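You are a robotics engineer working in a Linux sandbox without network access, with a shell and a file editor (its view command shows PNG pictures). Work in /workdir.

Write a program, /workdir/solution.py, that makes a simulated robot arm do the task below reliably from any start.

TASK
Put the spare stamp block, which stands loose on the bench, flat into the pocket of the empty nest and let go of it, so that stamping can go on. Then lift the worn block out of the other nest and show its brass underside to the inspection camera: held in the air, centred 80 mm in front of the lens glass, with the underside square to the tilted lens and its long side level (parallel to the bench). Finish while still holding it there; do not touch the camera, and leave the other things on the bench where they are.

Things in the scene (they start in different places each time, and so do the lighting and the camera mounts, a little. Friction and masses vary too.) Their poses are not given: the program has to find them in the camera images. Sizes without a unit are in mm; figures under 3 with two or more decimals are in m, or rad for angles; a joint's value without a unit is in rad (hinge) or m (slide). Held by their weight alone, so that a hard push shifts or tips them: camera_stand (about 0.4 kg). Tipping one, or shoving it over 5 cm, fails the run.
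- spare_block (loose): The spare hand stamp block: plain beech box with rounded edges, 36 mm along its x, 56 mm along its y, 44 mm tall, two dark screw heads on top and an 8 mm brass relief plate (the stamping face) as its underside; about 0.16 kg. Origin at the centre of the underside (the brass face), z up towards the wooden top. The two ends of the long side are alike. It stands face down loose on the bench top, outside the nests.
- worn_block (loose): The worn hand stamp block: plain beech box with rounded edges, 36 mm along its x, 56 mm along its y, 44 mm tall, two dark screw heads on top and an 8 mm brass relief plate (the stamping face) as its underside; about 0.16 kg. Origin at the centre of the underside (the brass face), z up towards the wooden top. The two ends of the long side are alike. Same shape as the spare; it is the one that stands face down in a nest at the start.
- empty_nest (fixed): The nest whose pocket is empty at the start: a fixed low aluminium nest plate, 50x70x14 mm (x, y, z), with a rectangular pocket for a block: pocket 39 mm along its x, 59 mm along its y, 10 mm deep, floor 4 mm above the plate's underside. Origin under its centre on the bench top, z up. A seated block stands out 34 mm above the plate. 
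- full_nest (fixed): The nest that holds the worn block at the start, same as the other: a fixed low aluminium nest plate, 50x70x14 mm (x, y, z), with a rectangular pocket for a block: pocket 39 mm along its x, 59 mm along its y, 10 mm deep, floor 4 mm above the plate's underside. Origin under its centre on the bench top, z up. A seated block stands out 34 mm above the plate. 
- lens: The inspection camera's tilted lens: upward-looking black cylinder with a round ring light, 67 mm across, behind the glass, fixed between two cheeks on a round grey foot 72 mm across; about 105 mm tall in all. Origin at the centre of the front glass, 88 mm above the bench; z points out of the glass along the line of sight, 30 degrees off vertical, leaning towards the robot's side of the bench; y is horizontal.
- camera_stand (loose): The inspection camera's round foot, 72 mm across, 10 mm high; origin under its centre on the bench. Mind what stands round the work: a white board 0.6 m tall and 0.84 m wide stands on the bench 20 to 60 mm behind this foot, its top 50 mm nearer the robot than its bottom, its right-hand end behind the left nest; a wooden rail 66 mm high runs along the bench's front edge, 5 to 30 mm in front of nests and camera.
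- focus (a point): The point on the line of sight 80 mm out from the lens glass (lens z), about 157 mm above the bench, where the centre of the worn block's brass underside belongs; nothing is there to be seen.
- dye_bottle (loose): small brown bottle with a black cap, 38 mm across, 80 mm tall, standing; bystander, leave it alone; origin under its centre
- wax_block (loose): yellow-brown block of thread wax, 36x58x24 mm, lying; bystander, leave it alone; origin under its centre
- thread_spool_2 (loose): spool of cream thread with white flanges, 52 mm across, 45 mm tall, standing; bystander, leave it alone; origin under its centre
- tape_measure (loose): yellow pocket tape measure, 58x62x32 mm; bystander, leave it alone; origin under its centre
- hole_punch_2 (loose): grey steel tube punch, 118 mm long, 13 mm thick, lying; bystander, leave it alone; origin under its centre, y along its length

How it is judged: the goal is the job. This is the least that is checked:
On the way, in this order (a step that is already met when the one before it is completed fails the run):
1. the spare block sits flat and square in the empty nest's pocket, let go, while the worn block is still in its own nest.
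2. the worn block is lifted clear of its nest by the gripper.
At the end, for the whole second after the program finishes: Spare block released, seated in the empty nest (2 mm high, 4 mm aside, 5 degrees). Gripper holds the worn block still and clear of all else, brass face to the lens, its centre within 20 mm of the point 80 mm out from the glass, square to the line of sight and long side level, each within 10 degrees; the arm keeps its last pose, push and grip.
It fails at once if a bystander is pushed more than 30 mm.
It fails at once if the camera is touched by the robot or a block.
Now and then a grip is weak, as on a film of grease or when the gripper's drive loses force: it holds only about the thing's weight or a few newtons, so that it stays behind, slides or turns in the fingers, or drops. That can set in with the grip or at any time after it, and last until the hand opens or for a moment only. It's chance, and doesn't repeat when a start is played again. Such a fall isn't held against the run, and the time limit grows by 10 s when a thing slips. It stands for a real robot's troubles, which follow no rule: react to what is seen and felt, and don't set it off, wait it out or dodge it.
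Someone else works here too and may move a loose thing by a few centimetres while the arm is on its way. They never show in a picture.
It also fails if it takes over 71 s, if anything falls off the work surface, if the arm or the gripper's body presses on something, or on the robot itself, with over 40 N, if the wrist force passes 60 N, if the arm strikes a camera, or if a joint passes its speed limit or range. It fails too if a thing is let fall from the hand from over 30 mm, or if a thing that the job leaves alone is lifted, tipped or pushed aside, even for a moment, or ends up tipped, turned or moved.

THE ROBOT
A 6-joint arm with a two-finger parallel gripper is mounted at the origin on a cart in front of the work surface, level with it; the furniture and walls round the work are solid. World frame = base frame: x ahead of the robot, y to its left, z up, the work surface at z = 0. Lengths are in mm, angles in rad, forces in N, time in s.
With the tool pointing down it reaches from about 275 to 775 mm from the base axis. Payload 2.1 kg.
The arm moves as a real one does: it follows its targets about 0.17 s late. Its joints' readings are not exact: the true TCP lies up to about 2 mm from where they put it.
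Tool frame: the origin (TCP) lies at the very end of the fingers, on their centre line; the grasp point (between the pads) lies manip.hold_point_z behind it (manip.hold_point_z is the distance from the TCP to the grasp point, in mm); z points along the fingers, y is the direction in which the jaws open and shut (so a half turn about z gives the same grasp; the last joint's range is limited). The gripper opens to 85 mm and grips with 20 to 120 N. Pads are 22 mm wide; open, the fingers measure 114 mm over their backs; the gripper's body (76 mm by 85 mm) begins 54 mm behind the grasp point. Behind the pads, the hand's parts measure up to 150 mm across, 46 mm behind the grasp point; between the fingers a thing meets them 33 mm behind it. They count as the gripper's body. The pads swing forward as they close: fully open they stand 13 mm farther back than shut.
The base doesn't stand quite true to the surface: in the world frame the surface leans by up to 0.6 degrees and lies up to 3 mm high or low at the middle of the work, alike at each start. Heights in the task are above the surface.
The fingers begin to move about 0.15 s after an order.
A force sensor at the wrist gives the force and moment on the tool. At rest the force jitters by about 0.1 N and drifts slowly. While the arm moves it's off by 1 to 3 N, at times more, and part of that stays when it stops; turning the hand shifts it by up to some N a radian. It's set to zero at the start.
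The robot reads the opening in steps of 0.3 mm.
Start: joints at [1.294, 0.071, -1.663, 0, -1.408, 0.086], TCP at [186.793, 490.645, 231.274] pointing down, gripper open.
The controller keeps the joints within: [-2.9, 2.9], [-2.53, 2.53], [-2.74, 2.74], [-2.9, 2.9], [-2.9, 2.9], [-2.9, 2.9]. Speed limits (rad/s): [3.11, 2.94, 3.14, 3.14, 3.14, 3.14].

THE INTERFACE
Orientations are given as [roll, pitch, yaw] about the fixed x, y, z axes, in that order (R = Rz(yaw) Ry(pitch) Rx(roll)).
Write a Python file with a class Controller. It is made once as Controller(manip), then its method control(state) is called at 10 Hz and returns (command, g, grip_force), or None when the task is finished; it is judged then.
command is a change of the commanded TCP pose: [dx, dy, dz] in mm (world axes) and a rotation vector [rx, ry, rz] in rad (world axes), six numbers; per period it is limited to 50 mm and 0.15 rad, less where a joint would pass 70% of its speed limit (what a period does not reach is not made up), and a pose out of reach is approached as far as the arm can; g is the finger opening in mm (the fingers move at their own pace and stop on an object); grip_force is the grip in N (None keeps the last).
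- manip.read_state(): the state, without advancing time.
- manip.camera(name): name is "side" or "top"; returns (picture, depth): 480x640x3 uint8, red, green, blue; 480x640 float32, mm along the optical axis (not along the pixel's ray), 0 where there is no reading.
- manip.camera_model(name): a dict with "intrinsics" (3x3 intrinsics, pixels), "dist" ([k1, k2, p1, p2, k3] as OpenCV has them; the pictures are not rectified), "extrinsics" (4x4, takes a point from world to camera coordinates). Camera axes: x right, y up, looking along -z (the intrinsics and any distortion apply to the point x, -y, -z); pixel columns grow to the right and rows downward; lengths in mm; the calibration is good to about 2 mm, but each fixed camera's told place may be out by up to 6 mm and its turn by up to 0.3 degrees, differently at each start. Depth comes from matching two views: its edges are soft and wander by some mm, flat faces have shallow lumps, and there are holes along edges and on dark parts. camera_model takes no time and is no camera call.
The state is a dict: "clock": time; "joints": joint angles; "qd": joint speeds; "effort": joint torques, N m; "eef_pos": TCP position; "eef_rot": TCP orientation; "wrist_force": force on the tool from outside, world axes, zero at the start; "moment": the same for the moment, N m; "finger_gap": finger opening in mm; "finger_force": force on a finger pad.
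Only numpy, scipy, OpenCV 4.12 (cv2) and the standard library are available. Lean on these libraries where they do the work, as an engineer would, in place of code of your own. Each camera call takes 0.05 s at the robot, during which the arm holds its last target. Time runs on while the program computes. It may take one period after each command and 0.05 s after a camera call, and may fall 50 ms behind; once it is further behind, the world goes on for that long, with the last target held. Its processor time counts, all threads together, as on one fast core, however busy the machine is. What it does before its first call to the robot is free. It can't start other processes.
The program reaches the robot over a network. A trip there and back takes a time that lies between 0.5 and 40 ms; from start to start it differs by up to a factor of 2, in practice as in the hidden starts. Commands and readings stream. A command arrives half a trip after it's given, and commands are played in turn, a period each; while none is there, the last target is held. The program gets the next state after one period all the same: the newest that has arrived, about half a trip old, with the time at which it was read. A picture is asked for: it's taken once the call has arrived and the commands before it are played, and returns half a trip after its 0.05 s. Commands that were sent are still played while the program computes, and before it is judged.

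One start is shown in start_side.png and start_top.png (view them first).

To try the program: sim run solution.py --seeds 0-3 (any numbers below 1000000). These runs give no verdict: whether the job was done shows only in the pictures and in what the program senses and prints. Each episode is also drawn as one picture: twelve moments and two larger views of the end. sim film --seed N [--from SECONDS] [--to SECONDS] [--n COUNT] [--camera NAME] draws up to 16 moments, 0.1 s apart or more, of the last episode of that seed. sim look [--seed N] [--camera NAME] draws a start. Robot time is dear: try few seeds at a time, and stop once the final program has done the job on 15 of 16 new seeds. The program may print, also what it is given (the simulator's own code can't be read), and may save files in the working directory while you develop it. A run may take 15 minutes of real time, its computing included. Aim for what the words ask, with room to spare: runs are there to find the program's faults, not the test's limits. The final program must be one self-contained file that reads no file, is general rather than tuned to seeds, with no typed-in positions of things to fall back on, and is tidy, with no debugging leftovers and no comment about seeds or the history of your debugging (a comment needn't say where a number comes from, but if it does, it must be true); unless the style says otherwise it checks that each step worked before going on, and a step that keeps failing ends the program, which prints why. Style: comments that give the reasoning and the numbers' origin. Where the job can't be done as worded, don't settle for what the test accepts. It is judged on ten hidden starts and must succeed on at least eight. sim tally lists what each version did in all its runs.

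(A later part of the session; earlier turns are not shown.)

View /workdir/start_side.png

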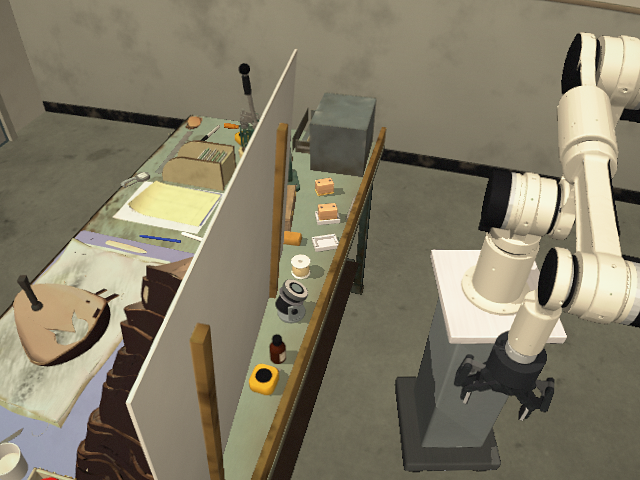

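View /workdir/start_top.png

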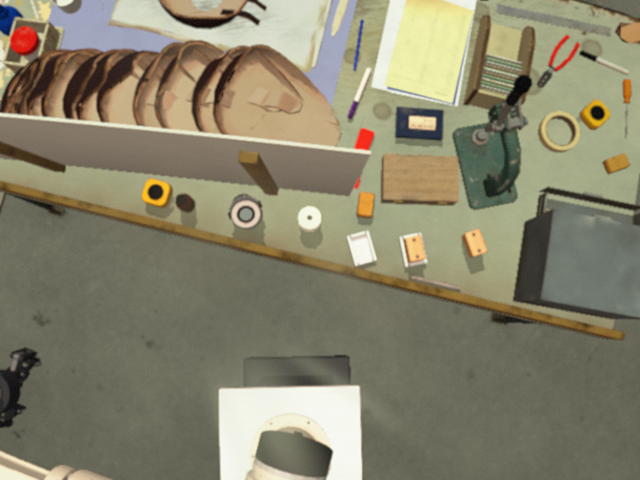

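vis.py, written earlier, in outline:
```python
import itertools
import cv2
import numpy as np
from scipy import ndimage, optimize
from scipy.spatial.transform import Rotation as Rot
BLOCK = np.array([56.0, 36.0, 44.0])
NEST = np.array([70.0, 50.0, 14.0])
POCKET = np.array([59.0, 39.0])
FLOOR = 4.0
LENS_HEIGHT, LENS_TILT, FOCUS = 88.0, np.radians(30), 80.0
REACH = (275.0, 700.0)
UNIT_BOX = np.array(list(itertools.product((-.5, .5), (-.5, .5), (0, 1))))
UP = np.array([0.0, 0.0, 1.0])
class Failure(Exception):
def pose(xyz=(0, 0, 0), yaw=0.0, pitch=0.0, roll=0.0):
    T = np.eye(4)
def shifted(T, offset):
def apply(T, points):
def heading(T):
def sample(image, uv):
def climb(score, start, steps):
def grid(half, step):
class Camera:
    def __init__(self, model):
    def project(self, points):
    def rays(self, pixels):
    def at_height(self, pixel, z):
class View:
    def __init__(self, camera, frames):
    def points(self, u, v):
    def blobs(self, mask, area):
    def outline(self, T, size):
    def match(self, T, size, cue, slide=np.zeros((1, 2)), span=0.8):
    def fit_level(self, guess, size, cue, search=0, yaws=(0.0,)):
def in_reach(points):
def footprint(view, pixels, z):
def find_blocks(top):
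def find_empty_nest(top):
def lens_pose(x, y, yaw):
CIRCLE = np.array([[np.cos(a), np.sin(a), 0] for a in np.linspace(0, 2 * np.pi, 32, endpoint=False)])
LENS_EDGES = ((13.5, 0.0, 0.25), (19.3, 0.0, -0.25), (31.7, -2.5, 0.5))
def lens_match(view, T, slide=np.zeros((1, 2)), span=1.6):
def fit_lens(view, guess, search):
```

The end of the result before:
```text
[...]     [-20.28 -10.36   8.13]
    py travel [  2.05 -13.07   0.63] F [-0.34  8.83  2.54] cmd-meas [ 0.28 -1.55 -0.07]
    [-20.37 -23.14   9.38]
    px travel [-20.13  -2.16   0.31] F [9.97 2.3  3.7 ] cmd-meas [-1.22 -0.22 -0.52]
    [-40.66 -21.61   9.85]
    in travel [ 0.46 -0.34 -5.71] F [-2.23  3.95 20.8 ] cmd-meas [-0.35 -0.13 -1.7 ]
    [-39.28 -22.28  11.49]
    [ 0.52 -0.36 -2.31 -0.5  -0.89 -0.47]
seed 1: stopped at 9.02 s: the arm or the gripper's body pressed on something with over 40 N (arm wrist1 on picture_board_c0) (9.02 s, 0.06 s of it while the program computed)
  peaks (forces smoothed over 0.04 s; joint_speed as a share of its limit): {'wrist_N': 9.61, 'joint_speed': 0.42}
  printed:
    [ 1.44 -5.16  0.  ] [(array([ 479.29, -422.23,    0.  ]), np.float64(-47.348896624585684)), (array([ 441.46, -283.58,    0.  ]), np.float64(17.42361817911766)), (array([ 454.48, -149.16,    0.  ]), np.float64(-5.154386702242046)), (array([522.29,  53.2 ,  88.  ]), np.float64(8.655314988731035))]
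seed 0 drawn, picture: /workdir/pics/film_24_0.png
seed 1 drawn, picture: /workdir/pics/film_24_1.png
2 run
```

View /workdir/pics/film_24_1.png

View /workdir/pics/film_24_0.png

```bash
cd /workdir; cat > r1.py <<'E'
import pickle,glob,numpy as np,cv2
from vis import *
np.set_printoptions(precision=2,suppress=True,linewidth=200)
log,pics,mod,info=pickle.load(open(glob.glob('rec/e*.pkl')[0],'rb'))
cam=Camera(mod['side']); t=[]
for tag,T,g,fr in pics[1:]:
    u,v=cam.project(T[:3,3]+[0,0,20])[0].astype(int)
    im=cv2.resize(fr['side'][0][v-45:v+35,u-35:u+35,::-1],None,fx=5,fy=5,interpolation=cv2.INTER_CUBIC); cv2.putText(im,tag,(5,20),0,.7,(255,255,255),2); t.append(im)
t+=[t[0]*0]*(-len(t)%4)
cv2.imwrite('a.png',np.vstack([np.hstack(t[i:i+4]) for i in range(0,len(t),4)]))
P={p[0]:p for p in pics}
cv2.imwrite('b.png',np.vstack([np.hstack([P[k][3][n][0][...,::-1] for n in ('top','side')]) for k in ('hover','closed2','final')]))
for tag,st,cmd in log:
    if tag in('down','close','pz','py','px','in','rel'): print(tag,'%.2f'%st['clock'],st['eef_pos'],cmd[:3,3]-st['eef_pos'],st['wrist_force'],st['moment'],'%.1f %.1f'%(st['finger_gap'],st['finger_force']))
E
python3 r1.py
```

View /workdir/a.png

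View /workdir/b.png

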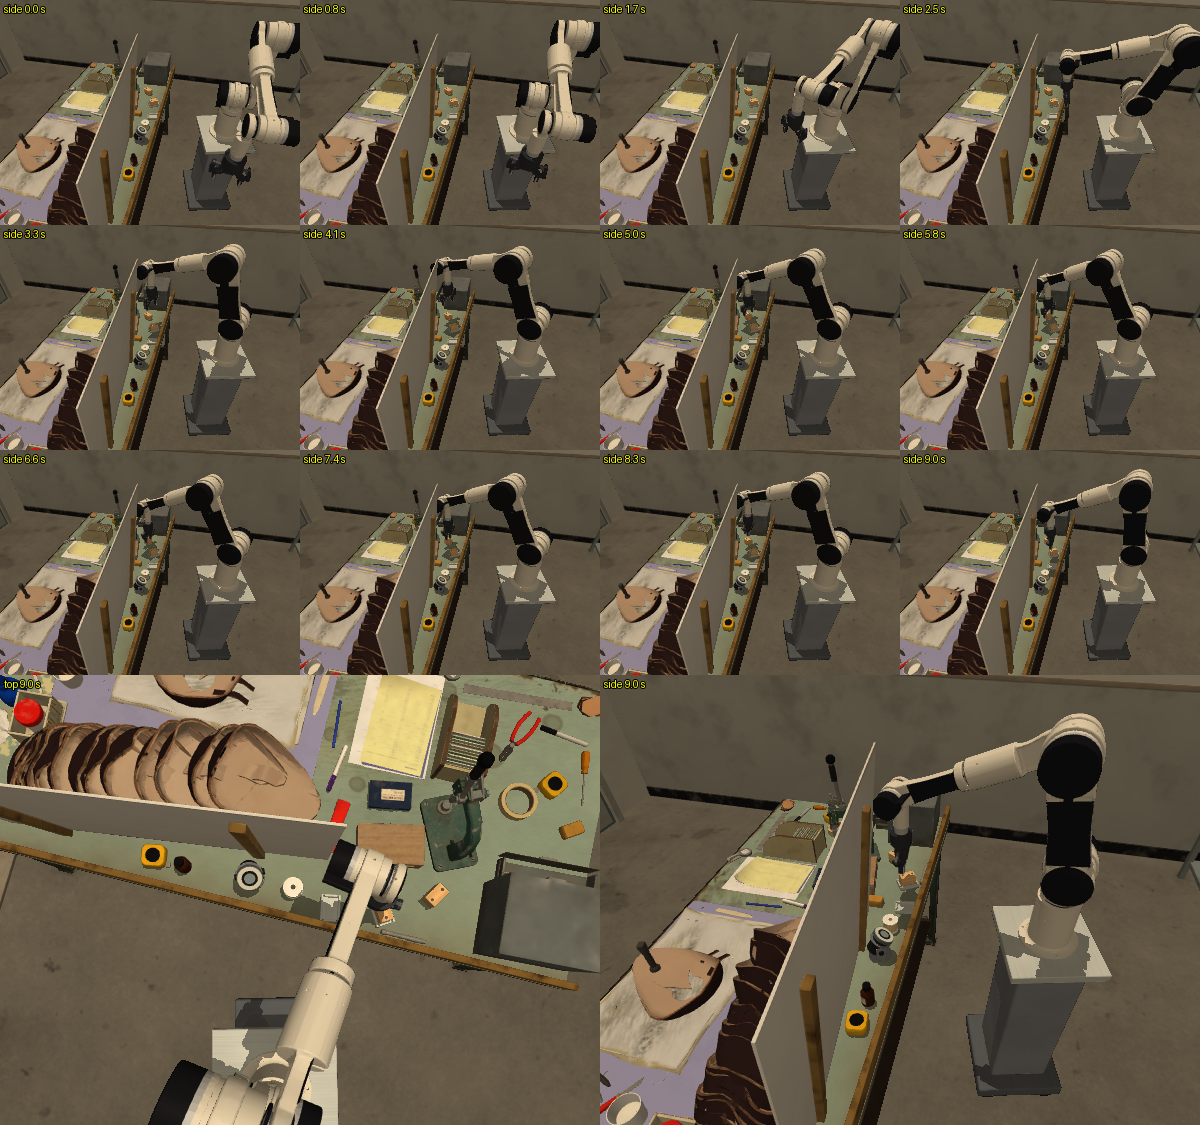

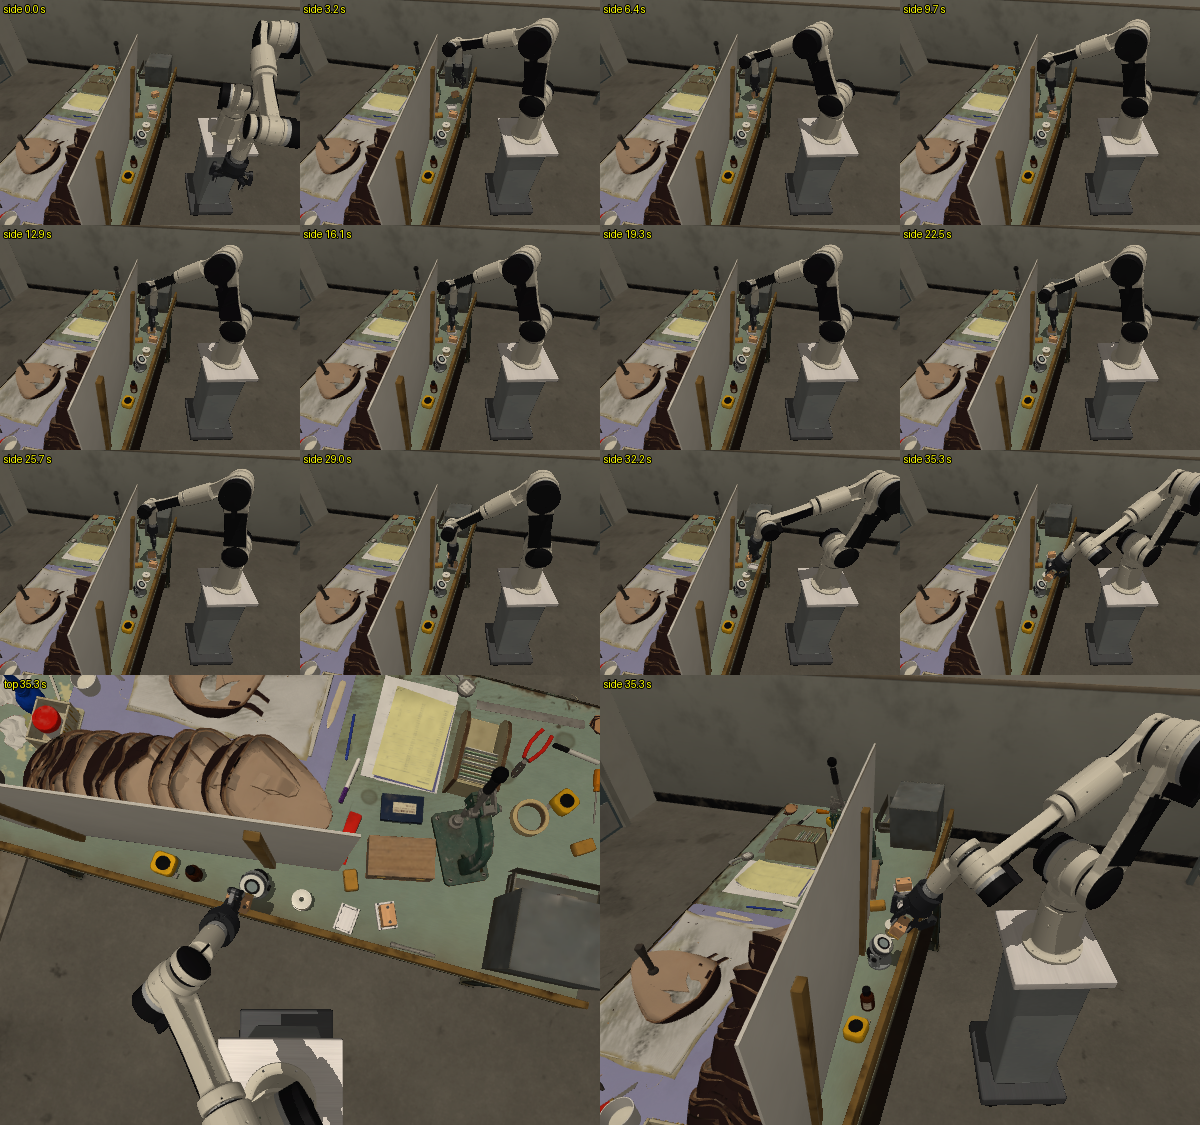

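```text
down 4.22 [ 435.69 -405.69  130.36] [-0.08 -0.33 -4.24] [ 0.74 -0.17  0.27] [-0.   -0.02 -0.  ] 85.1 0.0
down 4.32 [ 436.21 -406.21  128.85] [ -0.6    0.19 -13.11] [ 0.64 -0.07  0.27] [-0.01 -0.03  0.  ] 80.4 0.0
down 4.42 [ 436.4  -406.38  122.02] [ -0.79   0.36 -21.32] [-0.54  0.25  0.57] [-0.   -0.02 -0.01] 72.0 0.0
down 4.52 [ 436.1  -406.18  109.51] [ -0.49   0.16 -26.63] [ 0.65 -0.21 -0.31] [-0.02 -0.01 -0.  ] 72.0 0.0
down 4.62 [ 435.86 -406.01   93.31] [ -0.25  -0.01 -29.19] [ 0.39 -0.86  0.09] [-0.01 -0.01 -0.  ] 72.0 0.0
down 4.72 [ 435.68 -405.84   75.36] [ -0.08  -0.18 -29.06] [ 0.09 -1.06  0.28] [-0.01 -0.03 -0.01] 72.0 0.0
down 4.82 [ 435.49 -405.69   57.28] [  0.12  -0.33 -26.01] [ 0.72 -0.66 -0.78] [-0.01 -0.02 -0.  ] 72.0 0.0
down 4.92 [ 435.27 -405.52   40.79] [  0.34  -0.5  -19.91] [ 1.16 -0.25  0.04] [ 0.01 -0.03 -0.01] 72.0 0.0
down 5.02 [ 435.14 -405.44   27.99] [  0.46  -0.58 -10.99] [ 1.05 -1.04 -0.84] [-0.01 -0.02 -0.  ] 72.0 0.0
down 5.12 [ 435.15 -405.45   20.57] [ 0.46 -0.57 -3.57] [-0.36 -0.31 -0.83] [-0.01 -0.01  0.  ] 72.0 0.0
down 5.22 [ 435.49 -405.72   18.23] [ 0.12 -0.3  -1.23] [ 0.52 -0.89  0.21] [-0.02 -0.01 -0.01] 72.0 0.0
down 5.32 [ 435.89 -406.04   18.09] [-0.28  0.02 -1.09] [ 0.34 -0.55 -0.11] [-0.02 -0.01 -0.  ] 72.0 0.0
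down 5.42 [ 435.97 -406.1    18.02] [-0.36  0.08 -1.02] [ 0.34 -0.24 -0.15] [-0.01 -0.01  0.  ] 72.0 0.0
close 5.63 [ 435.8  -405.96   17.54] [-0.19 -0.06 -0.54] [ 0.12 -0.3   0.07] [-0.01 -0.01  0.  ] 72.0 0.0
close 5.73 [ 435.74 -405.92   17.4 ] [-0.13 -0.1  -0.4 ] [ 0.58 -0.55  0.28] [-0.   -0.   -0.01] 67.3 0.0
close 5.83 [ 435.72 -405.9    17.33] [-0.11 -0.12 -0.33] [ 0.42 -0.39 -0.14] [-0.01 -0.01  0.01] 52.9 0.0
close 5.93 [ 435.79 -405.97   17.28] [-0.19 -0.05 -0.28] [ 0.97 -1.17  0.22] [-0.19 -0.07  0.01] 37.5 0.5
close 6.03 [ 435.91 -406.05   17.52] [-0.3   0.03 -0.52] [0.55 0.71 9.66] [ 0.26  0.04 -0.  ] 34.8 61.2
close 6.13 [ 435.9  -406.03   17.48] [-0.29  0.01 -0.48] [ 1.19 -1.07  4.74] [-0.07 -0.13  0.02] 34.8 60.6
close 6.23 [ 435.89 -406.05   17.48] [-0.28  0.03 -0.48] [ 0.64 -0.92  2.79] [-0.08 -0.04  0.  ] 34.8 60.6
close 6.33 [ 435.89 -406.04   17.47] [-0.28  0.02 -0.47] [ 0.75 -1.11  1.2 ] [-0.1  -0.04  0.  ] 35.2 57.8
close 6.43 [ 435.86 -406.01   17.41] [-0.25 -0.01 -0.41] [ 1.12 -0.88  2.54] [-0.07 -0.12 -0.  ] 35.2 45.5
close 6.53 [ 435.86 -406.01   17.42] [-0.25 -0.01 -0.42] [ 1.24 -0.92  2.54] [-0.07 -0.12 -0.  ] 35.2 45.3
close 6.63 [ 435.86 -406.02   17.41] [-0.25 -0.   -0.41] [ 1.14 -0.67  3.04] [-0.06 -0.12 -0.01] 35.2 45.2
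close 6.73 [ 435.86 -406.01   17.41] [-0.25 -0.01 -0.41] [ 1.42 -0.89  3.35] [-0.05 -0.13 -0.01] 35.2 45.2
pz 11.22 [ 470.73 -263.01   41.52] [-0.38 -0.69 -0.99] [ 0.2  -0.43 -2.84] [-0.22  0.07 -0.01] 35.2 45.3
pz 11.32 [ 470.57 -263.07   41.2 ] [-0.23 -0.63 -1.27] [ 0.07 -1.01 -2.44] [-0.22  0.08 -0.02] 35.2 45.3
pz 11.42 [ 470.32 -263.12   40.63] [ 0.02 -0.58 -1.29] [ 0.26 -1.15 -2.62] [-0.22  0.08 -0.01] 35.2 45.3
pz 11.52 [ 470.42 -263.35   40.03] [-0.08 -0.35 -1.3 ] [ 0.41 -0.64 -2.51] [-0.22  0.08 -0.01] 35.2 45.3
pz 11.62 [ 470.52 -263.51   39.5 ] [-0.18 -0.19 -1.37] [ 0.26 -0.63 -2.26] [-0.21  0.08 -0.01] 35.2 45.3
pz 11.72 [ 470.65 -263.63   38.99] [-0.3  -0.07 -1.46] [ 0.52 -0.72 -2.08] [-0.22  0.07 -0.  ] 35.2 45.3
pz 11.82 [ 470.76 -263.73   38.48] [-0.42  0.03 -1.54] [ 0.7  -0.82 -2.31] [-0.21  0.07 -0.01] 35.2 45.3
pz 11.92 [ 470.76 -263.72   37.86] [-0.41  0.03 -1.53] [ 1.32 -0.71 -1.92] [-0.21  0.07 -0.02] 35.2 45.3
pz 12.02 [ 470.59 -263.63   37.12] [-0.25 -0.07 -1.39] [ 0.95 -0.84 -2.58] [-0.22  0.07 -0.  ] 35.2 45.3
pz 12.12 [ 470.52 -263.58   36.44] [-0.17 -0.11 -1.31] [ 1.13 -0.64 -2.1 ] [-0.21  0.07 -0.01] 35.2 45.3
pz 12.22 [ 470.48 -263.57   35.81] [-0.14 -0.12 -1.28] [ 0.69 -0.54 -2.1 ] [-0.22  0.07 -0.02] 35.2 45.3
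pz 12.32 [ 470.45 -263.56   35.18] [-0.1  -0.14 -1.24] [ 0.81 -0.32 -2.31] [-0.21  0.07 -0.02] 35.2 45.3
pz 12.42 [ 470.44 -263.54   34.57] [-0.09 -0.16 -1.23] [ 0.18 -0.14 -2.23] [-0.21  0.08 -0.01] 35.2 45.3
pz 12.52 [ 470.43 -263.53   33.95] [-0.09 -0.16 -1.22] [ 0.9  -0.15 -2.21] [-0.2   0.06 -0.02] 35.2 45.3
pz 12.62 [ 470.54 -263.6    33.48] [-0.2  -0.1  -1.35] [ 1.23 -0.46  0.1 ] [-0.16  0.   -0.03] 35.2 45.3
pz 12.72 [ 470.64 -263.67   32.99] [-0.29 -0.03 -1.46] [ 0.94 -0.64  0.08] [-0.16  0.   -0.02] 35.2 45.1
pz 12.82 [ 470.68 -263.66   32.61] [-0.34 -0.04 -1.68] [ 0.31 -0.14  4.58] [0.09 0.03 0.03] 35.2 46.0
pz 12.92 [ 470.71 -263.62   32.08] [-0.36 -0.08 -1.15] [0.45 0.08 4.96] [0.19 0.01 0.02] 35.2 46.9
pz 13.02 [ 470.6  -263.57   31.56] [-0.26 -0.13 -0.63] [ 1.2  -0.02  5.1 ] [ 0.18 -0.04  0.01] 35.2 47.8
pz 13.12 [ 470.56 -263.55   31.37] [-0.22 -0.15 -0.44] [ 0.95 -0.02  5.07] [ 0.15 -0.04  0.01] 35.2 48.1
pz 13.22 [ 470.53 -263.54   31.31] [-0.19 -0.16 -0.38] [ 0.94 -0.16  5.28] [ 0.14 -0.06 -0.  ] 35.2 48.2
pz 13.32 [ 470.53 -263.54   31.28] [-0.18 -0.16 -0.35] [ 1.23 -0.38  5.4 ] [ 0.15 -0.07 -0.  ] 35.2 48.3
pz 13.42 [ 470.52 -263.53   31.25] [-0.13 -0.13  0.08] [ 1.01 -0.17  5.28] [ 0.12 -0.08  0.  ] 35.2 48.3
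pz 13.52 [ 470.52 -263.53   31.26] [-0.04 -0.05  0.82] [ 1.11 -0.05  5.43] [ 0.13 -0.08 -0.  ] 35.2 48.3
pz 13.62 [ 470.52 -263.53   31.26] [ 0.01 -0.01  1.21] [ 1.21 -0.14  3.9 ] [ 0.06 -0.08 -0.01] 35.2 48.2
pz 13.72 [ 470.29 -263.38   31.43] [ 0.23 -0.16  1.05] [ 0.84 -0.83 -0.45] [-0.23  0.   -0.03] 35.2 47.7
pz 13.82 [ 470.05 -263.19   31.64] [ 0.47 -0.35  0.83] [ 1.05 -0.8  -1.96] [-0.21  0.07 -0.01] 35.2 47.0
pz 13.92 [ 470.08 -263.2    31.91] [ 0.44 -0.34  0.56] [ 0.57 -0.61 -2.01] [-0.21  0.06 -0.02] 35.2 45.3
py 14.02 [ 470.12 -263.21   32.11] [ 0.49 -0.92  0.37] [ 0.74 -0.49 -1.66] [-0.2   0.07 -0.01] 35.2 45.2
py 14.12 [ 470.05 -263.23   32.16] [ 0.64 -1.49  0.32] [ 0.86 -0.61 -1.83] [-0.2   0.08 -0.01] 35.2 45.2
py 14.22 [ 470.48 -263.93   32.78] [ 0.28 -1.39 -0.3 ] [ 0.81 -0.63 -1.92] [-0.21  0.07 -0.02] 35.2 45.2
py 14.32 [ 470.87 -264.74   33.15] [-0.03 -1.18 -0.67] [ 0.38 -0.35 -1.68] [-0.22  0.07 -0.01] 35.2 45.2
py 14.42 [ 470.91 -265.31   32.97] [ 0.01 -1.2  -0.49] [ 0.79 -0.36 -1.87] [-0.21  0.08 -0.01] 35.2 45.2
py 14.52 [ 470.94 -265.88   32.79] [ 0.06 -1.23 -0.31] [ 0.53 -0.39 -1.85] [-0.2   0.07 -0.02] 35.2 45.2
py 14.62 [ 471.05 -266.47   32.74] [ 0.03 -1.23 -0.27] [ 0.61 -0.82 -1.97] [-0.21  0.08 -0.02] 35.2 45.2
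py 14.72 [ 471.14 -267.05   32.72] [ 0.01 -1.25 -0.24] [ 0.63 -0.84 -2.09] [-0.21  0.08 -0.02] 35.2 45.3
py 14.82 [ 471.24 -267.63   32.73] [-0.01 -1.26 -0.25] [ 0.5  -0.46 -2.02] [-0.21  0.08 -0.02] 35.2 45.2
py 14.92 [ 471.29 -268.28   32.72] [ 0.03 -1.2  -0.24] [ 0.82 -0.96 -2.41] [-0.22  0.08 -0.01] 35.2 45.3
py 15.02 [ 471.35 -268.91   32.72] [ 0.04 -1.17 -0.24] [ 0.3  -0.79 -2.41] [-0.22  0.07 -0.02] 35.2 45.3
py 15.12 [ 471.42 -269.51   32.71] [ 0.05 -1.17 -0.23] [ 0.58 -0.54 -1.98] [-0.21  0.08 -0.01] 35.2 45.2
py 15.22 [ 471.5  -270.11   32.71] [ 0.05 -1.16 -0.23] [ 0.64 -0.62 -2.05] [-0.2   0.07 -0.01] 35.2 45.3
py 15.32 [ 471.57 -270.72   32.71] [ 0.06 -1.15 -0.24] [ 0.56 -0.85 -2.  ] [-0.21  0.07 -0.02] 35.2 45.3
py 15.42 [ 471.65 -271.31   32.71] [ 0.05 -1.15 -0.23] [ 0.1  -0.9  -1.89] [-0.21  0.08 -0.01] 35.2 45.2
py 15.52 [ 471.72 -271.91   32.71] [ 0.06 -1.14 -0.23] [ 0.09 -0.93 -2.06] [-0.21  0.09 -0.  ] 35.2 45.3
py 15.62 [ 471.8  -272.51   32.71] [ 0.06 -1.14 -0.23] [ 1.17 -0.86 -1.86] [-0.22  0.07 -0.01] 35.2 45.2
py 15.72 [ 471.88 -273.11   32.71] [ 0.06 -1.14 -0.24] [ 1.15 -0.44 -1.9 ] [-0.21  0.07 -0.02] 35.2 45.2
py 15.82 [ 471.96 -273.7    32.7 ] [ 0.06 -1.14 -0.23] [ 0.82 -0.53 -2.06] [-0.21  0.07 -0.01] 35.2 45.2
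py 15.92 [ 472.04 -274.3    32.71] [ 0.05 -1.14 -0.24] [ 0.77 -0.34 -2.37] [-0.2   0.07 -0.01] 35.2 45.3
py 16.02 [ 472.12 -274.89   32.72] [ 0.06 -1.14 -0.24] [ 0.51 -0.3  -2.16] [-0.21  0.07 -0.01] 35.2 45.2
py 16.12 [ 472.19 -275.48   32.71] [ 0.06 -1.14 -0.23] [ 0.83 -0.21 -2.1 ] [-0.19  0.08 -0.01] 35.2 45.2
py 16.22 [ 472.14 -275.84   32.68] [ 0.19 -1.38 -0.2 ] [ 0.68  2.19 -1.4 ] [ 0.34  0.07 -0.02] 35.2 45.4
py 16.32 [ 472.12 -276.06   32.64] [ 0.3  -1.75 -0.16] [ 0.48  5.49 -0.2 ] [ 1.    0.08 -0.03] 35.2 45.3
py 16.42 [ 472.14 -276.21   32.61] [ 0.28 -1.61 -0.13] [0.17 6.8  0.56] [ 1.41  0.15 -0.03] 35.2 45.2
py 16.52 [ 472.13 -276.26   32.56] [ 0.28 -1.55 -0.08] [0.06 8.23 1.24] [ 1.59  0.16 -0.02] 35.2 45.2
py 16.62 [ 472.14 -276.27   32.56] [ 0.27 -1.55 -0.08] [0.06 8.04 0.77] [ 1.59  0.19 -0.03] 35.2 45.2
py 16.72 [ 472.14 -276.28   32.56] [ 0.27 -1.54 -0.08] [0.08 8.41 0.93] [ 1.6   0.18 -0.04] 35.2 45.2
py 16.82 [ 472.13 -276.27   32.55] [ 0.28 -1.55 -0.07] [0.23 8.22 0.53] [ 1.59  0.18 -0.02] 35.2 45.2
py 16.92 [ 472.13 -276.27   32.56] [ 0.16 -0.75 -0.06] [0.06 8.12 0.69] [ 1.59  0.18 -0.03] 35.2 45.2
py 17.02 [ 472.13 -276.26   32.55] [-0.08  0.7  -0.02] [0.1  7.61 0.38] [ 1.45  0.2  -0.03] 35.2 45.2
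py 17.12 [ 472.08 -276.12   32.51] [-0.15  1.34  0.04] [ 0.71  3.96 -0.35] [ 0.68  0.08 -0.03] 35.2 45.1
py 17.22 [ 471.96 -275.8    32.49] [-0.02  1.02  0.05] [ 0.66  0.23 -2.18] [-0.08  0.08 -0.01] 35.2 44.9
py 17.32 [ 471.89 -275.49   32.64] [ 0.05  0.71 -0.09] [ 0.68 -0.55 -2.21] [-0.21  0.07 -0.01] 35.2 44.8
py 17.42 [ 471.88 -275.22   32.76] [ 0.06  0.44 -0.21] [ 0.51 -0.69 -2.57] [-0.22  0.07 -0.02] 35.2 44.8
px 17.52 [ 471.86 -275.03   32.77] [-0.52  0.17 -0.22] [ 0.55 -0.65 -2.3 ] [-0.22  0.07 -0.01] 35.2 44.8
px 17.62 [ 471.6  -274.86   32.73] [-0.85 -0.08 -0.18] [ 0.62 -0.64 -2.6 ] [-0.23  0.07 -0.  ] 35.2 44.8
px 17.72 [ 471.22 -274.6    32.74] [-1.07 -0.41 -0.2 ] [-0.11 -0.18 -2.58] [-0.23  0.08 -0.01] 35.2 44.8
px 17.82 [ 470.78 -274.49   32.79] [-1.22 -0.6  -0.25] [ 0.33 -0.7  -2.17] [-0.22  0.07 -0.01] 35.2 44.8
px 17.92 [ 470.14 -274.67   32.81] [-1.18 -0.5  -0.27] [ 0.63 -0.18 -2.3 ] [-0.22  0.07 -0.02] 35.2 44.8
px 18.02 [ 469.48 -274.85   32.8 ] [-1.11 -0.4  -0.25] [ 0.26 -0.41 -2.43] [-0.22  0.06 -0.01] 35.2 44.8
px 18.12 [ 468.83 -274.99   32.78] [-1.06 -0.34 -0.24] [ 1.   -0.32 -2.07] [-0.21  0.06 -0.02] 35.2 44.8
px 18.22 [ 468.22 -275.1    32.78] [-1.04 -0.31 -0.24] [ 0.65 -0.91 -2.16] [-0.22  0.07 -0.02] 35.2 44.8
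px 18.32 [ 467.62 -275.18   32.78] [-1.04 -0.31 -0.24] [ 0.92 -0.82 -2.12] [-0.23  0.07 -0.02] 35.2 44.8
px 18.42 [ 467.03 -275.27   32.78] [-1.04 -0.3  -0.24] [ 0.64 -0.73 -2.06] [-0.22  0.07 -0.02] 35.2 44.8
px 18.52 [ 466.43 -275.35   32.79] [-1.04 -0.29 -0.24] [ 0.78 -0.86 -1.9 ] [-0.23  0.06 -0.02] 35.2 44.8
px 18.62 [ 465.83 -275.42   32.78] [-1.03 -0.3  -0.24] [ 0.66 -0.55 -1.83] [-0.22  0.06 -0.02] 35.2 44.8
px 18.72 [ 465.32 -275.51   32.79] [-1.12 -0.29 -0.25] [ 1.46 -0.49 -1.73] [-0.2  -0.07 -0.04] 35.2 44.8
px 18.82 [ 464.8  -275.59   32.86] [-1.19 -0.28 -0.32] [ 1.37  0.1  -1.82] [-0.19 -0.08 -0.04] 35.2 44.3
px 18.92 [ 464.16 -275.64   32.83] [-1.15 -0.31 -0.28] [ 1.81 -0.52 -1.99] [-0.2  -0.08 -0.05] 35.2 43.8
px 19.02 [ 463.55 -275.71   32.82] [-1.13 -0.33 -0.27] [ 1.75 -1.08 -2.02] [-0.2  -0.1  -0.05] 35.2 43.3
px 19.12 [ 462.93 -275.79   32.8 ] [-1.11 -0.33 -0.26] [ 1.8  -0.66 -1.49] [-0.2  -0.1  -0.05] 35.2 42.8
px 19.22 [ 462.34 -275.86   32.81] [-1.11 -0.33 -0.26] [ 1.7  -0.23 -1.59] [-0.19 -0.11 -0.04] 35.2 42.3
px 19.32 [ 461.74 -275.95   32.81] [-1.1  -0.33 -0.26] [ 1.71 -0.56 -2.09] [-0.18 -0.1  -0.03] 35.2 41.8
px 19.42 [ 461.14 -276.01   32.8 ] [-1.1  -0.33 -0.26] [ 1.73 -0.61 -1.79] [-0.2  -0.12 -0.04] 35.2 41.4
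px 19.52 [ 460.56 -276.1    32.81] [-1.11 -0.33 -0.26] [ 2.03 -0.45 -1.45] [-0.19 -0.15 -0.05] 35.2 44.5
px 19.62 [ 459.97 -276.18   32.82] [-1.12 -0.32 -0.28] [ 2.38 -0.09 -1.52] [-0.18 -0.18 -0.05] 35.2 45.2
px 19.72 [ 459.38 -276.26   32.82] [-1.13 -0.33 -0.28] [ 1.9  -0.3  -1.13] [-0.18 -0.18 -0.05] 35.2 45.2
px 19.82 [ 458.77 -276.32   32.81] [-1.11 -0.35 -0.26] [ 1.95 -0.55 -1.13] [-0.17 -0.18 -0.04] 35.2 45.2
px 19.92 [ 458.19 -276.41   32.81] [-1.12 -0.33 -0.26] [ 2.46 -0.43 -0.93] [-0.15 -0.24 -0.06] 35.2 45.2
px 20.02 [ 457.7  -276.53   32.9 ] [-1.23 -0.29 -0.35] [ 2.75  0.06 -0.52] [-0.1  -0.31 -0.06] 35.2 45.1
px 20.12 [ 457.18 -276.64   32.98] [-1.31 -0.26 -0.43] [3.06 0.01 0.62] [-0.09 -0.39 -0.06] 35.2 45.0
px 20.22 [ 456.63 -276.75   33.03] [-1.35 -0.23 -0.48] [ 3.17 -0.09  1.33] [-0.07 -0.46 -0.08] 35.2 45.0
px 20.32 [ 456.05 -276.84   33.04] [-1.37 -0.22 -0.5 ] [ 3.85 -0.22  1.82] [-0.09 -0.51 -0.08] 35.2 45.0
px 20.42 [ 455.43 -276.92   33.03] [-1.34 -0.22 -0.48] [ 3.85 -0.46  2.11] [-0.11 -0.54 -0.09] 35.2 45.1
px 20.52 [ 454.79 -276.99   32.98] [-1.3  -0.22 -0.44] [ 3.76 -0.81  2.34] [-0.13 -0.54 -0.09] 35.2 45.1
px 20.62 [ 454.15 -277.06   32.94] [-1.24 -0.24 -0.39] [ 4.31 -0.76  2.07] [-0.17 -0.55 -0.08] 35.2 45.2
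px 20.72 [ 453.48 -277.12   32.88] [-1.18 -0.25 -0.33] [ 3.99 -0.89  2.02] [-0.17 -0.55 -0.09] 35.2 45.2
px 20.82 [ 452.81 -277.19   32.84] [-1.1  -0.26 -0.29] [ 3.82 -0.87  2.28] [-0.19 -0.53 -0.08] 35.2 45.3
px 20.92 [ 452.18 -277.25   32.8 ] [-1.06 -0.27 -0.25] [ 3.28 -0.91  1.84] [-0.21 -0.53 -0.07] 35.2 45.3
px 21.02 [ 451.96 -277.3    32.89] [-1.43 -0.31 -0.35] [7.65 1.96 1.78] [ 0.35 -1.42 -0.17] 34.8 62.4
px 21.12 [ 451.83 -277.34   32.97] [-1.31 -0.27 -0.43] [9.58 1.97 0.71] [ 0.31 -1.76 -0.21] 34.8 62.3
px 21.22 [ 451.77 -277.39   33.07] [-1.25 -0.22 -0.52] [10.59  1.54  0.75] [ 0.31 -1.9  -0.23] 34.8 62.2
px 21.32 [ 451.75 -277.38   33.07] [-1.23 -0.22 -0.52] [10.39  1.93  0.31] [ 0.31 -1.94 -0.23] 34.8 62.2
px 21.42 [ 451.74 -277.39   33.07] [-1.22 -0.21 -0.52] [10.32  1.83  0.78] [ 0.3  -1.95 -0.24] 34.8 62.2
px 21.52 [ 451.74 -277.39   33.07] [-1.22 -0.22 -0.52] [10.48  1.61  1.13] [ 0.3  -1.95 -0.23] 34.8 62.2
in 22.73 [ 454.77 -274.68   34.19] [ 0.31  0.27 -0.99] [ 0.44 -0.47 -2.14] [-0.02 -0.   -0.01] 34.8 62.0
in 22.83 [ 454.86 -274.94   34.08] [ 0.22  0.54 -1.68] [ 1.06 -0.28 -2.2 ] [-0.02 -0.02 -0.01] 34.8 62.0
in 22.93 [ 455.13 -274.88   33.76] [-0.05  0.48 -2.16] [ 0.51  0.03 -2.21] [-0.02 -0.   -0.01] 34.8 62.0
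in 23.03 [ 455.19 -274.64   32.85] [-0.11  0.24 -2.05] [ 0.37 -0.69 -2.02] [-0.03 -0.02 -0.01] 34.8 62.0
in 23.13 [ 455.13 -274.43   31.76] [-0.05  0.03 -1.76] [ 0.9  -0.72 -1.88] [-0.03 -0.01 -0.01] 34.8 62.0
in 23.23 [ 455.12 -274.32   30.83] [-0.04 -0.08 -1.63] [ 0.41 -0.49 -1.88] [-0.01 -0.01 -0.01] 34.8 62.0
in 23.33 [ 455.13 -274.27   29.98] [-0.05 -0.13 -1.58] [ 0.62 -0.3  -2.11] [-0.02 -0.01 -0.  ] 34.8 62.0
in 23.43 [ 455.15 -274.25   29.17] [-0.07 -0.15 -1.57] [ 0.65 -0.4  -1.86] [-0.01 -0.01 -0.01] 34.8 62.0
in 23.53 [ 455.26 -274.28   28.67] [-0.18 -0.13 -1.87] [0.45 1.69 9.39] [ 0.42  0.2  -0.04] 34.8 63.5
in 23.63 [ 455.36 -274.28   28.56] [-0.29 -0.12 -1.76] [-0.69  2.39 15.74] [ 0.67  0.59 -0.05] 34.8 64.3
in 23.73 [ 455.42 -274.28   28.53] [-0.34 -0.12 -1.73] [-1.69  2.86 17.95] [ 0.78  0.78 -0.07] 34.8 64.5
in 23.83 [ 455.42 -274.27   28.5 ] [-0.34 -0.13 -1.7 ] [-1.81  3.01 18.51] [ 0.82  0.83 -0.06] 34.8 64.6
in 23.93 [ 455.43 -274.28   28.51] [-0.35 -0.12 -1.71] [-1.81  3.24 18.41] [ 0.83  0.87 -0.07] 34.8 64.6
in 24.03 [ 455.43 -274.28   28.5 ] [-0.35 -0.13 -1.7 ] [-1.99  2.91 18.49] [ 0.84  0.86 -0.07] 34.8 64.6
rel 24.13 [ 455.44 -274.28   28.51] [-0.36 -0.12 -1.71] [-1.86  3.23 18.47] [ 0.84  0.88 -0.07] 34.8 64.6
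rel 24.23 [ 455.85 -274.52   28.22] [-0.77  0.12 -1.42] [ 1.63 -0.72  0.76] [-0.04 -0.07 -0.  ] 39.5 0.0
rel 24.33 [ 455.45 -274.32   27.28] [-0.37 -0.08 -0.48] [ 0.64 -1.06  0.31] [-0.02 -0.02 -0.02] 54.3 0.0
rel 24.43 [ 455.29 -274.24   26.99] [-0.21 -0.16 -0.19] [ 1.01 -0.98  0.18] [-0.02 -0.03 -0.01] 68.7 0.0
rel 24.53 [ 455.29 -274.23   26.98] [-0.21 -0.17 -0.18] [ 0.75 -0.98  0.25] [-0.03 -0.03 -0.01] 72.0 0.0
rel 24.63 [ 455.29 -274.24   26.98] [-0.21 -0.16 -0.18] [ 0.66 -0.81 -0.01] [-0.02 -0.02 -0.01] 72.0 0.0
rel 24.73 [ 455.29 -274.24   26.98] [-0.21 -0.16 -0.18] [ 0.58 -0.95  0.3 ] [-0.02 -0.02 -0.01] 72.0 0.0
rel 24.83 [ 455.25 -274.23   26.96] [-0.18 -0.18 -0.16] [ 0.62 -0.67  0.26] [-0.02 -0.02 -0.01] 72.0 0.0
rel 24.93 [ 455.13 -274.17   26.94] [-0.05 -0.23  3.74] [ 0.76 -0.59  0.09] [-0.03 -0.03 -0.01] 72.0 0.0
rel 25.03 [ 454.14 -273.68   28.01] [ 0.94 -0.73 12.67] [ 1.19 -0.81 -1.35] [-0.04 -0.03 -0.01] 72.0 0.0
rel 25.13 [ 453.67 -273.47   34.28] [ 1.4  -0.93 20.07] [ 0.56 -0.95 -0.93] [-0.02 -0.03 -0.01] 72.0 0.0
rel 25.23 [ 454.51 -273.93   46.3 ] [ 0.57 -0.47 22.95] [ 1.88 -2.75  0.19] [-0.03 -0.03 -0.01] 72.0 0.0
rel 25.33 [ 455.25 -274.29   60.78] [-0.17 -0.12 22.14] [-0.56 -1.26 -0.4 ] [-0.02 -0.02  0.  ] 72.0 0.0
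rel 25.43 [ 455.62 -274.47   75.  ] [-0.54  0.06 17.93] [ 0.12 -0.14 -0.4 ] [-0.01 -0.02 -0.01] 72.0 0.0
rel 25.53 [ 455.76 -274.54   86.69] [-0.69  0.14 10.11] [ 0.87 -1.44 -0.1 ] [-0.02 -0.02 -0.01] 72.0 0.0
rel 25.63 [ 455.72 -274.52   93.73] [-0.64  0.12  3.07] [ 0.5  -1.    0.22] [-0.03 -0.02  0.  ] 72.0 0.0
rel 25.73 [ 455.37 -274.34   96.05] [-0.29 -0.06  0.75] [ 0.1  -0.43  0.77] [-0.01 -0.02 -0.01] 72.0 0.0
rel 25.95 [ 454.89 -274.11   96.42] [0.28 3.46 0.15] [ 0.73 -0.55  0.3 ] [-0.03 -0.01  0.  ] 72.0 0.0
rel 26.05 [ 455.15 -272.64   96.91] [ 0.29 12.05 -0.97] [ 0.24 -1.81  0.41] [-0.06 -0.03 -0.01] 72.0 0.0
rel 26.15 [ 455.   -266.     96.38] [ 0.81 19.97 -1.34] [ 1.41 -2.33 -0.58] [-0.06 -0.01 -0.  ] 72.0 0.0
rel 26.25 [ 455.36 -254.57   95.69] [ 0.9  25.79 -1.73] [ 0.32 -2.06  0.73] [-0.05 -0.04 -0.01] 72.0 0.0
rel 26.35 [ 455.93 -239.44   94.93] [ 0.79 28.83 -2.09] [ 1.21 -2.58 -0.14] [-0.05 -0.03 -0.  ] 72.0 0.0
rel 26.45 [ 456.57 -222.26   94.06] [ 0.6  28.91 -2.3 ] [ 1.2  -1.91 -0.27] [-0.02 -0.03 -0.01] 72.0 0.0
rel 26.55 [ 457.15 -204.82   93.14] [ 0.38 26.03 -2.29] [ 1.13 -0.4  -0.81] [-0.02 -0.02 -0.01] 72.0 0.0
rel 26.65 [ 457.63 -188.89   92.27] [ 0.17 20.16 -2.04] [0.75 0.45 0.46] [-0.01 -0.02 -0.01] 72.0 0.0
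rel 26.75 [ 457.97 -176.31   91.58] [-0.07 11.33 -1.58] [ 0.44 -1.99 -0.6 ] [-0.02 -0.03 -0.01] 72.0 0.0
rel 26.85 [ 458.23 -168.71   91.04] [-0.34  3.73 -4.86] [-1.12 -0.73 -0.19] [-0.01 -0.01 -0.01] 72.0 0.0
rel 26.95 [ 458.69 -165.96   89.02] [ -0.8    0.98 -12.7 ] [ 0.36 -0.94  0.26] [-0.02 -0.02 -0.  ] 72.0 0.0
rel 27.05 [ 458.9  -165.57   82.65] [ -1.01   0.59 -19.81] [ 0.38 -1.78  0.71] [-0.04 -0.03 -0.01] 72.0 0.0
rel 27.15 [ 458.44 -165.42   71.08] [ -0.55   0.44 -22.92] [ 1.11 -2.02  0.44] [-0.05 -0.03 -0.01] 72.0 0.0
rel 27.25 [ 457.93 -165.16   56.96] [ -0.04   0.18 -22.28] [ 0.76 -2.07 -1.11] [-0.03 -0.03 -0.02] 72.0 0.0
rel 27.35 [ 457.59 -164.92   42.98] [  0.3   -0.06 -18.16] [ 0.59 -0.34 -1.01] [-0.03 -0.03 -0.02] 72.0 0.0
rel 27.45 [ 457.33 -164.72   31.39] [  0.56  -0.26 -10.39] [ 0.92 -1.06  0.48] [-0.03 -0.03 -0.01] 72.0 0.0
rel 27.55 [ 457.24 -164.62   24.34] [ 0.65 -0.36 -3.34] [ 0.81 -0.53 -0.92] [-0.03 -0.04 -0.01] 72.0 0.0
rel 27.65 [ 457.62 -164.68   22.02] [ 0.27 -0.31 -1.02] [ 0.4  -1.08 -0.09] [-0.03 -0.01 -0.01] 72.0 0.0
rel 27.75 [ 458.17 -164.78   21.86] [-0.28 -0.2  -0.86] [ 0.43 -1.15  0.06] [-0.04 -0.03 -0.01] 72.0 0.0
```

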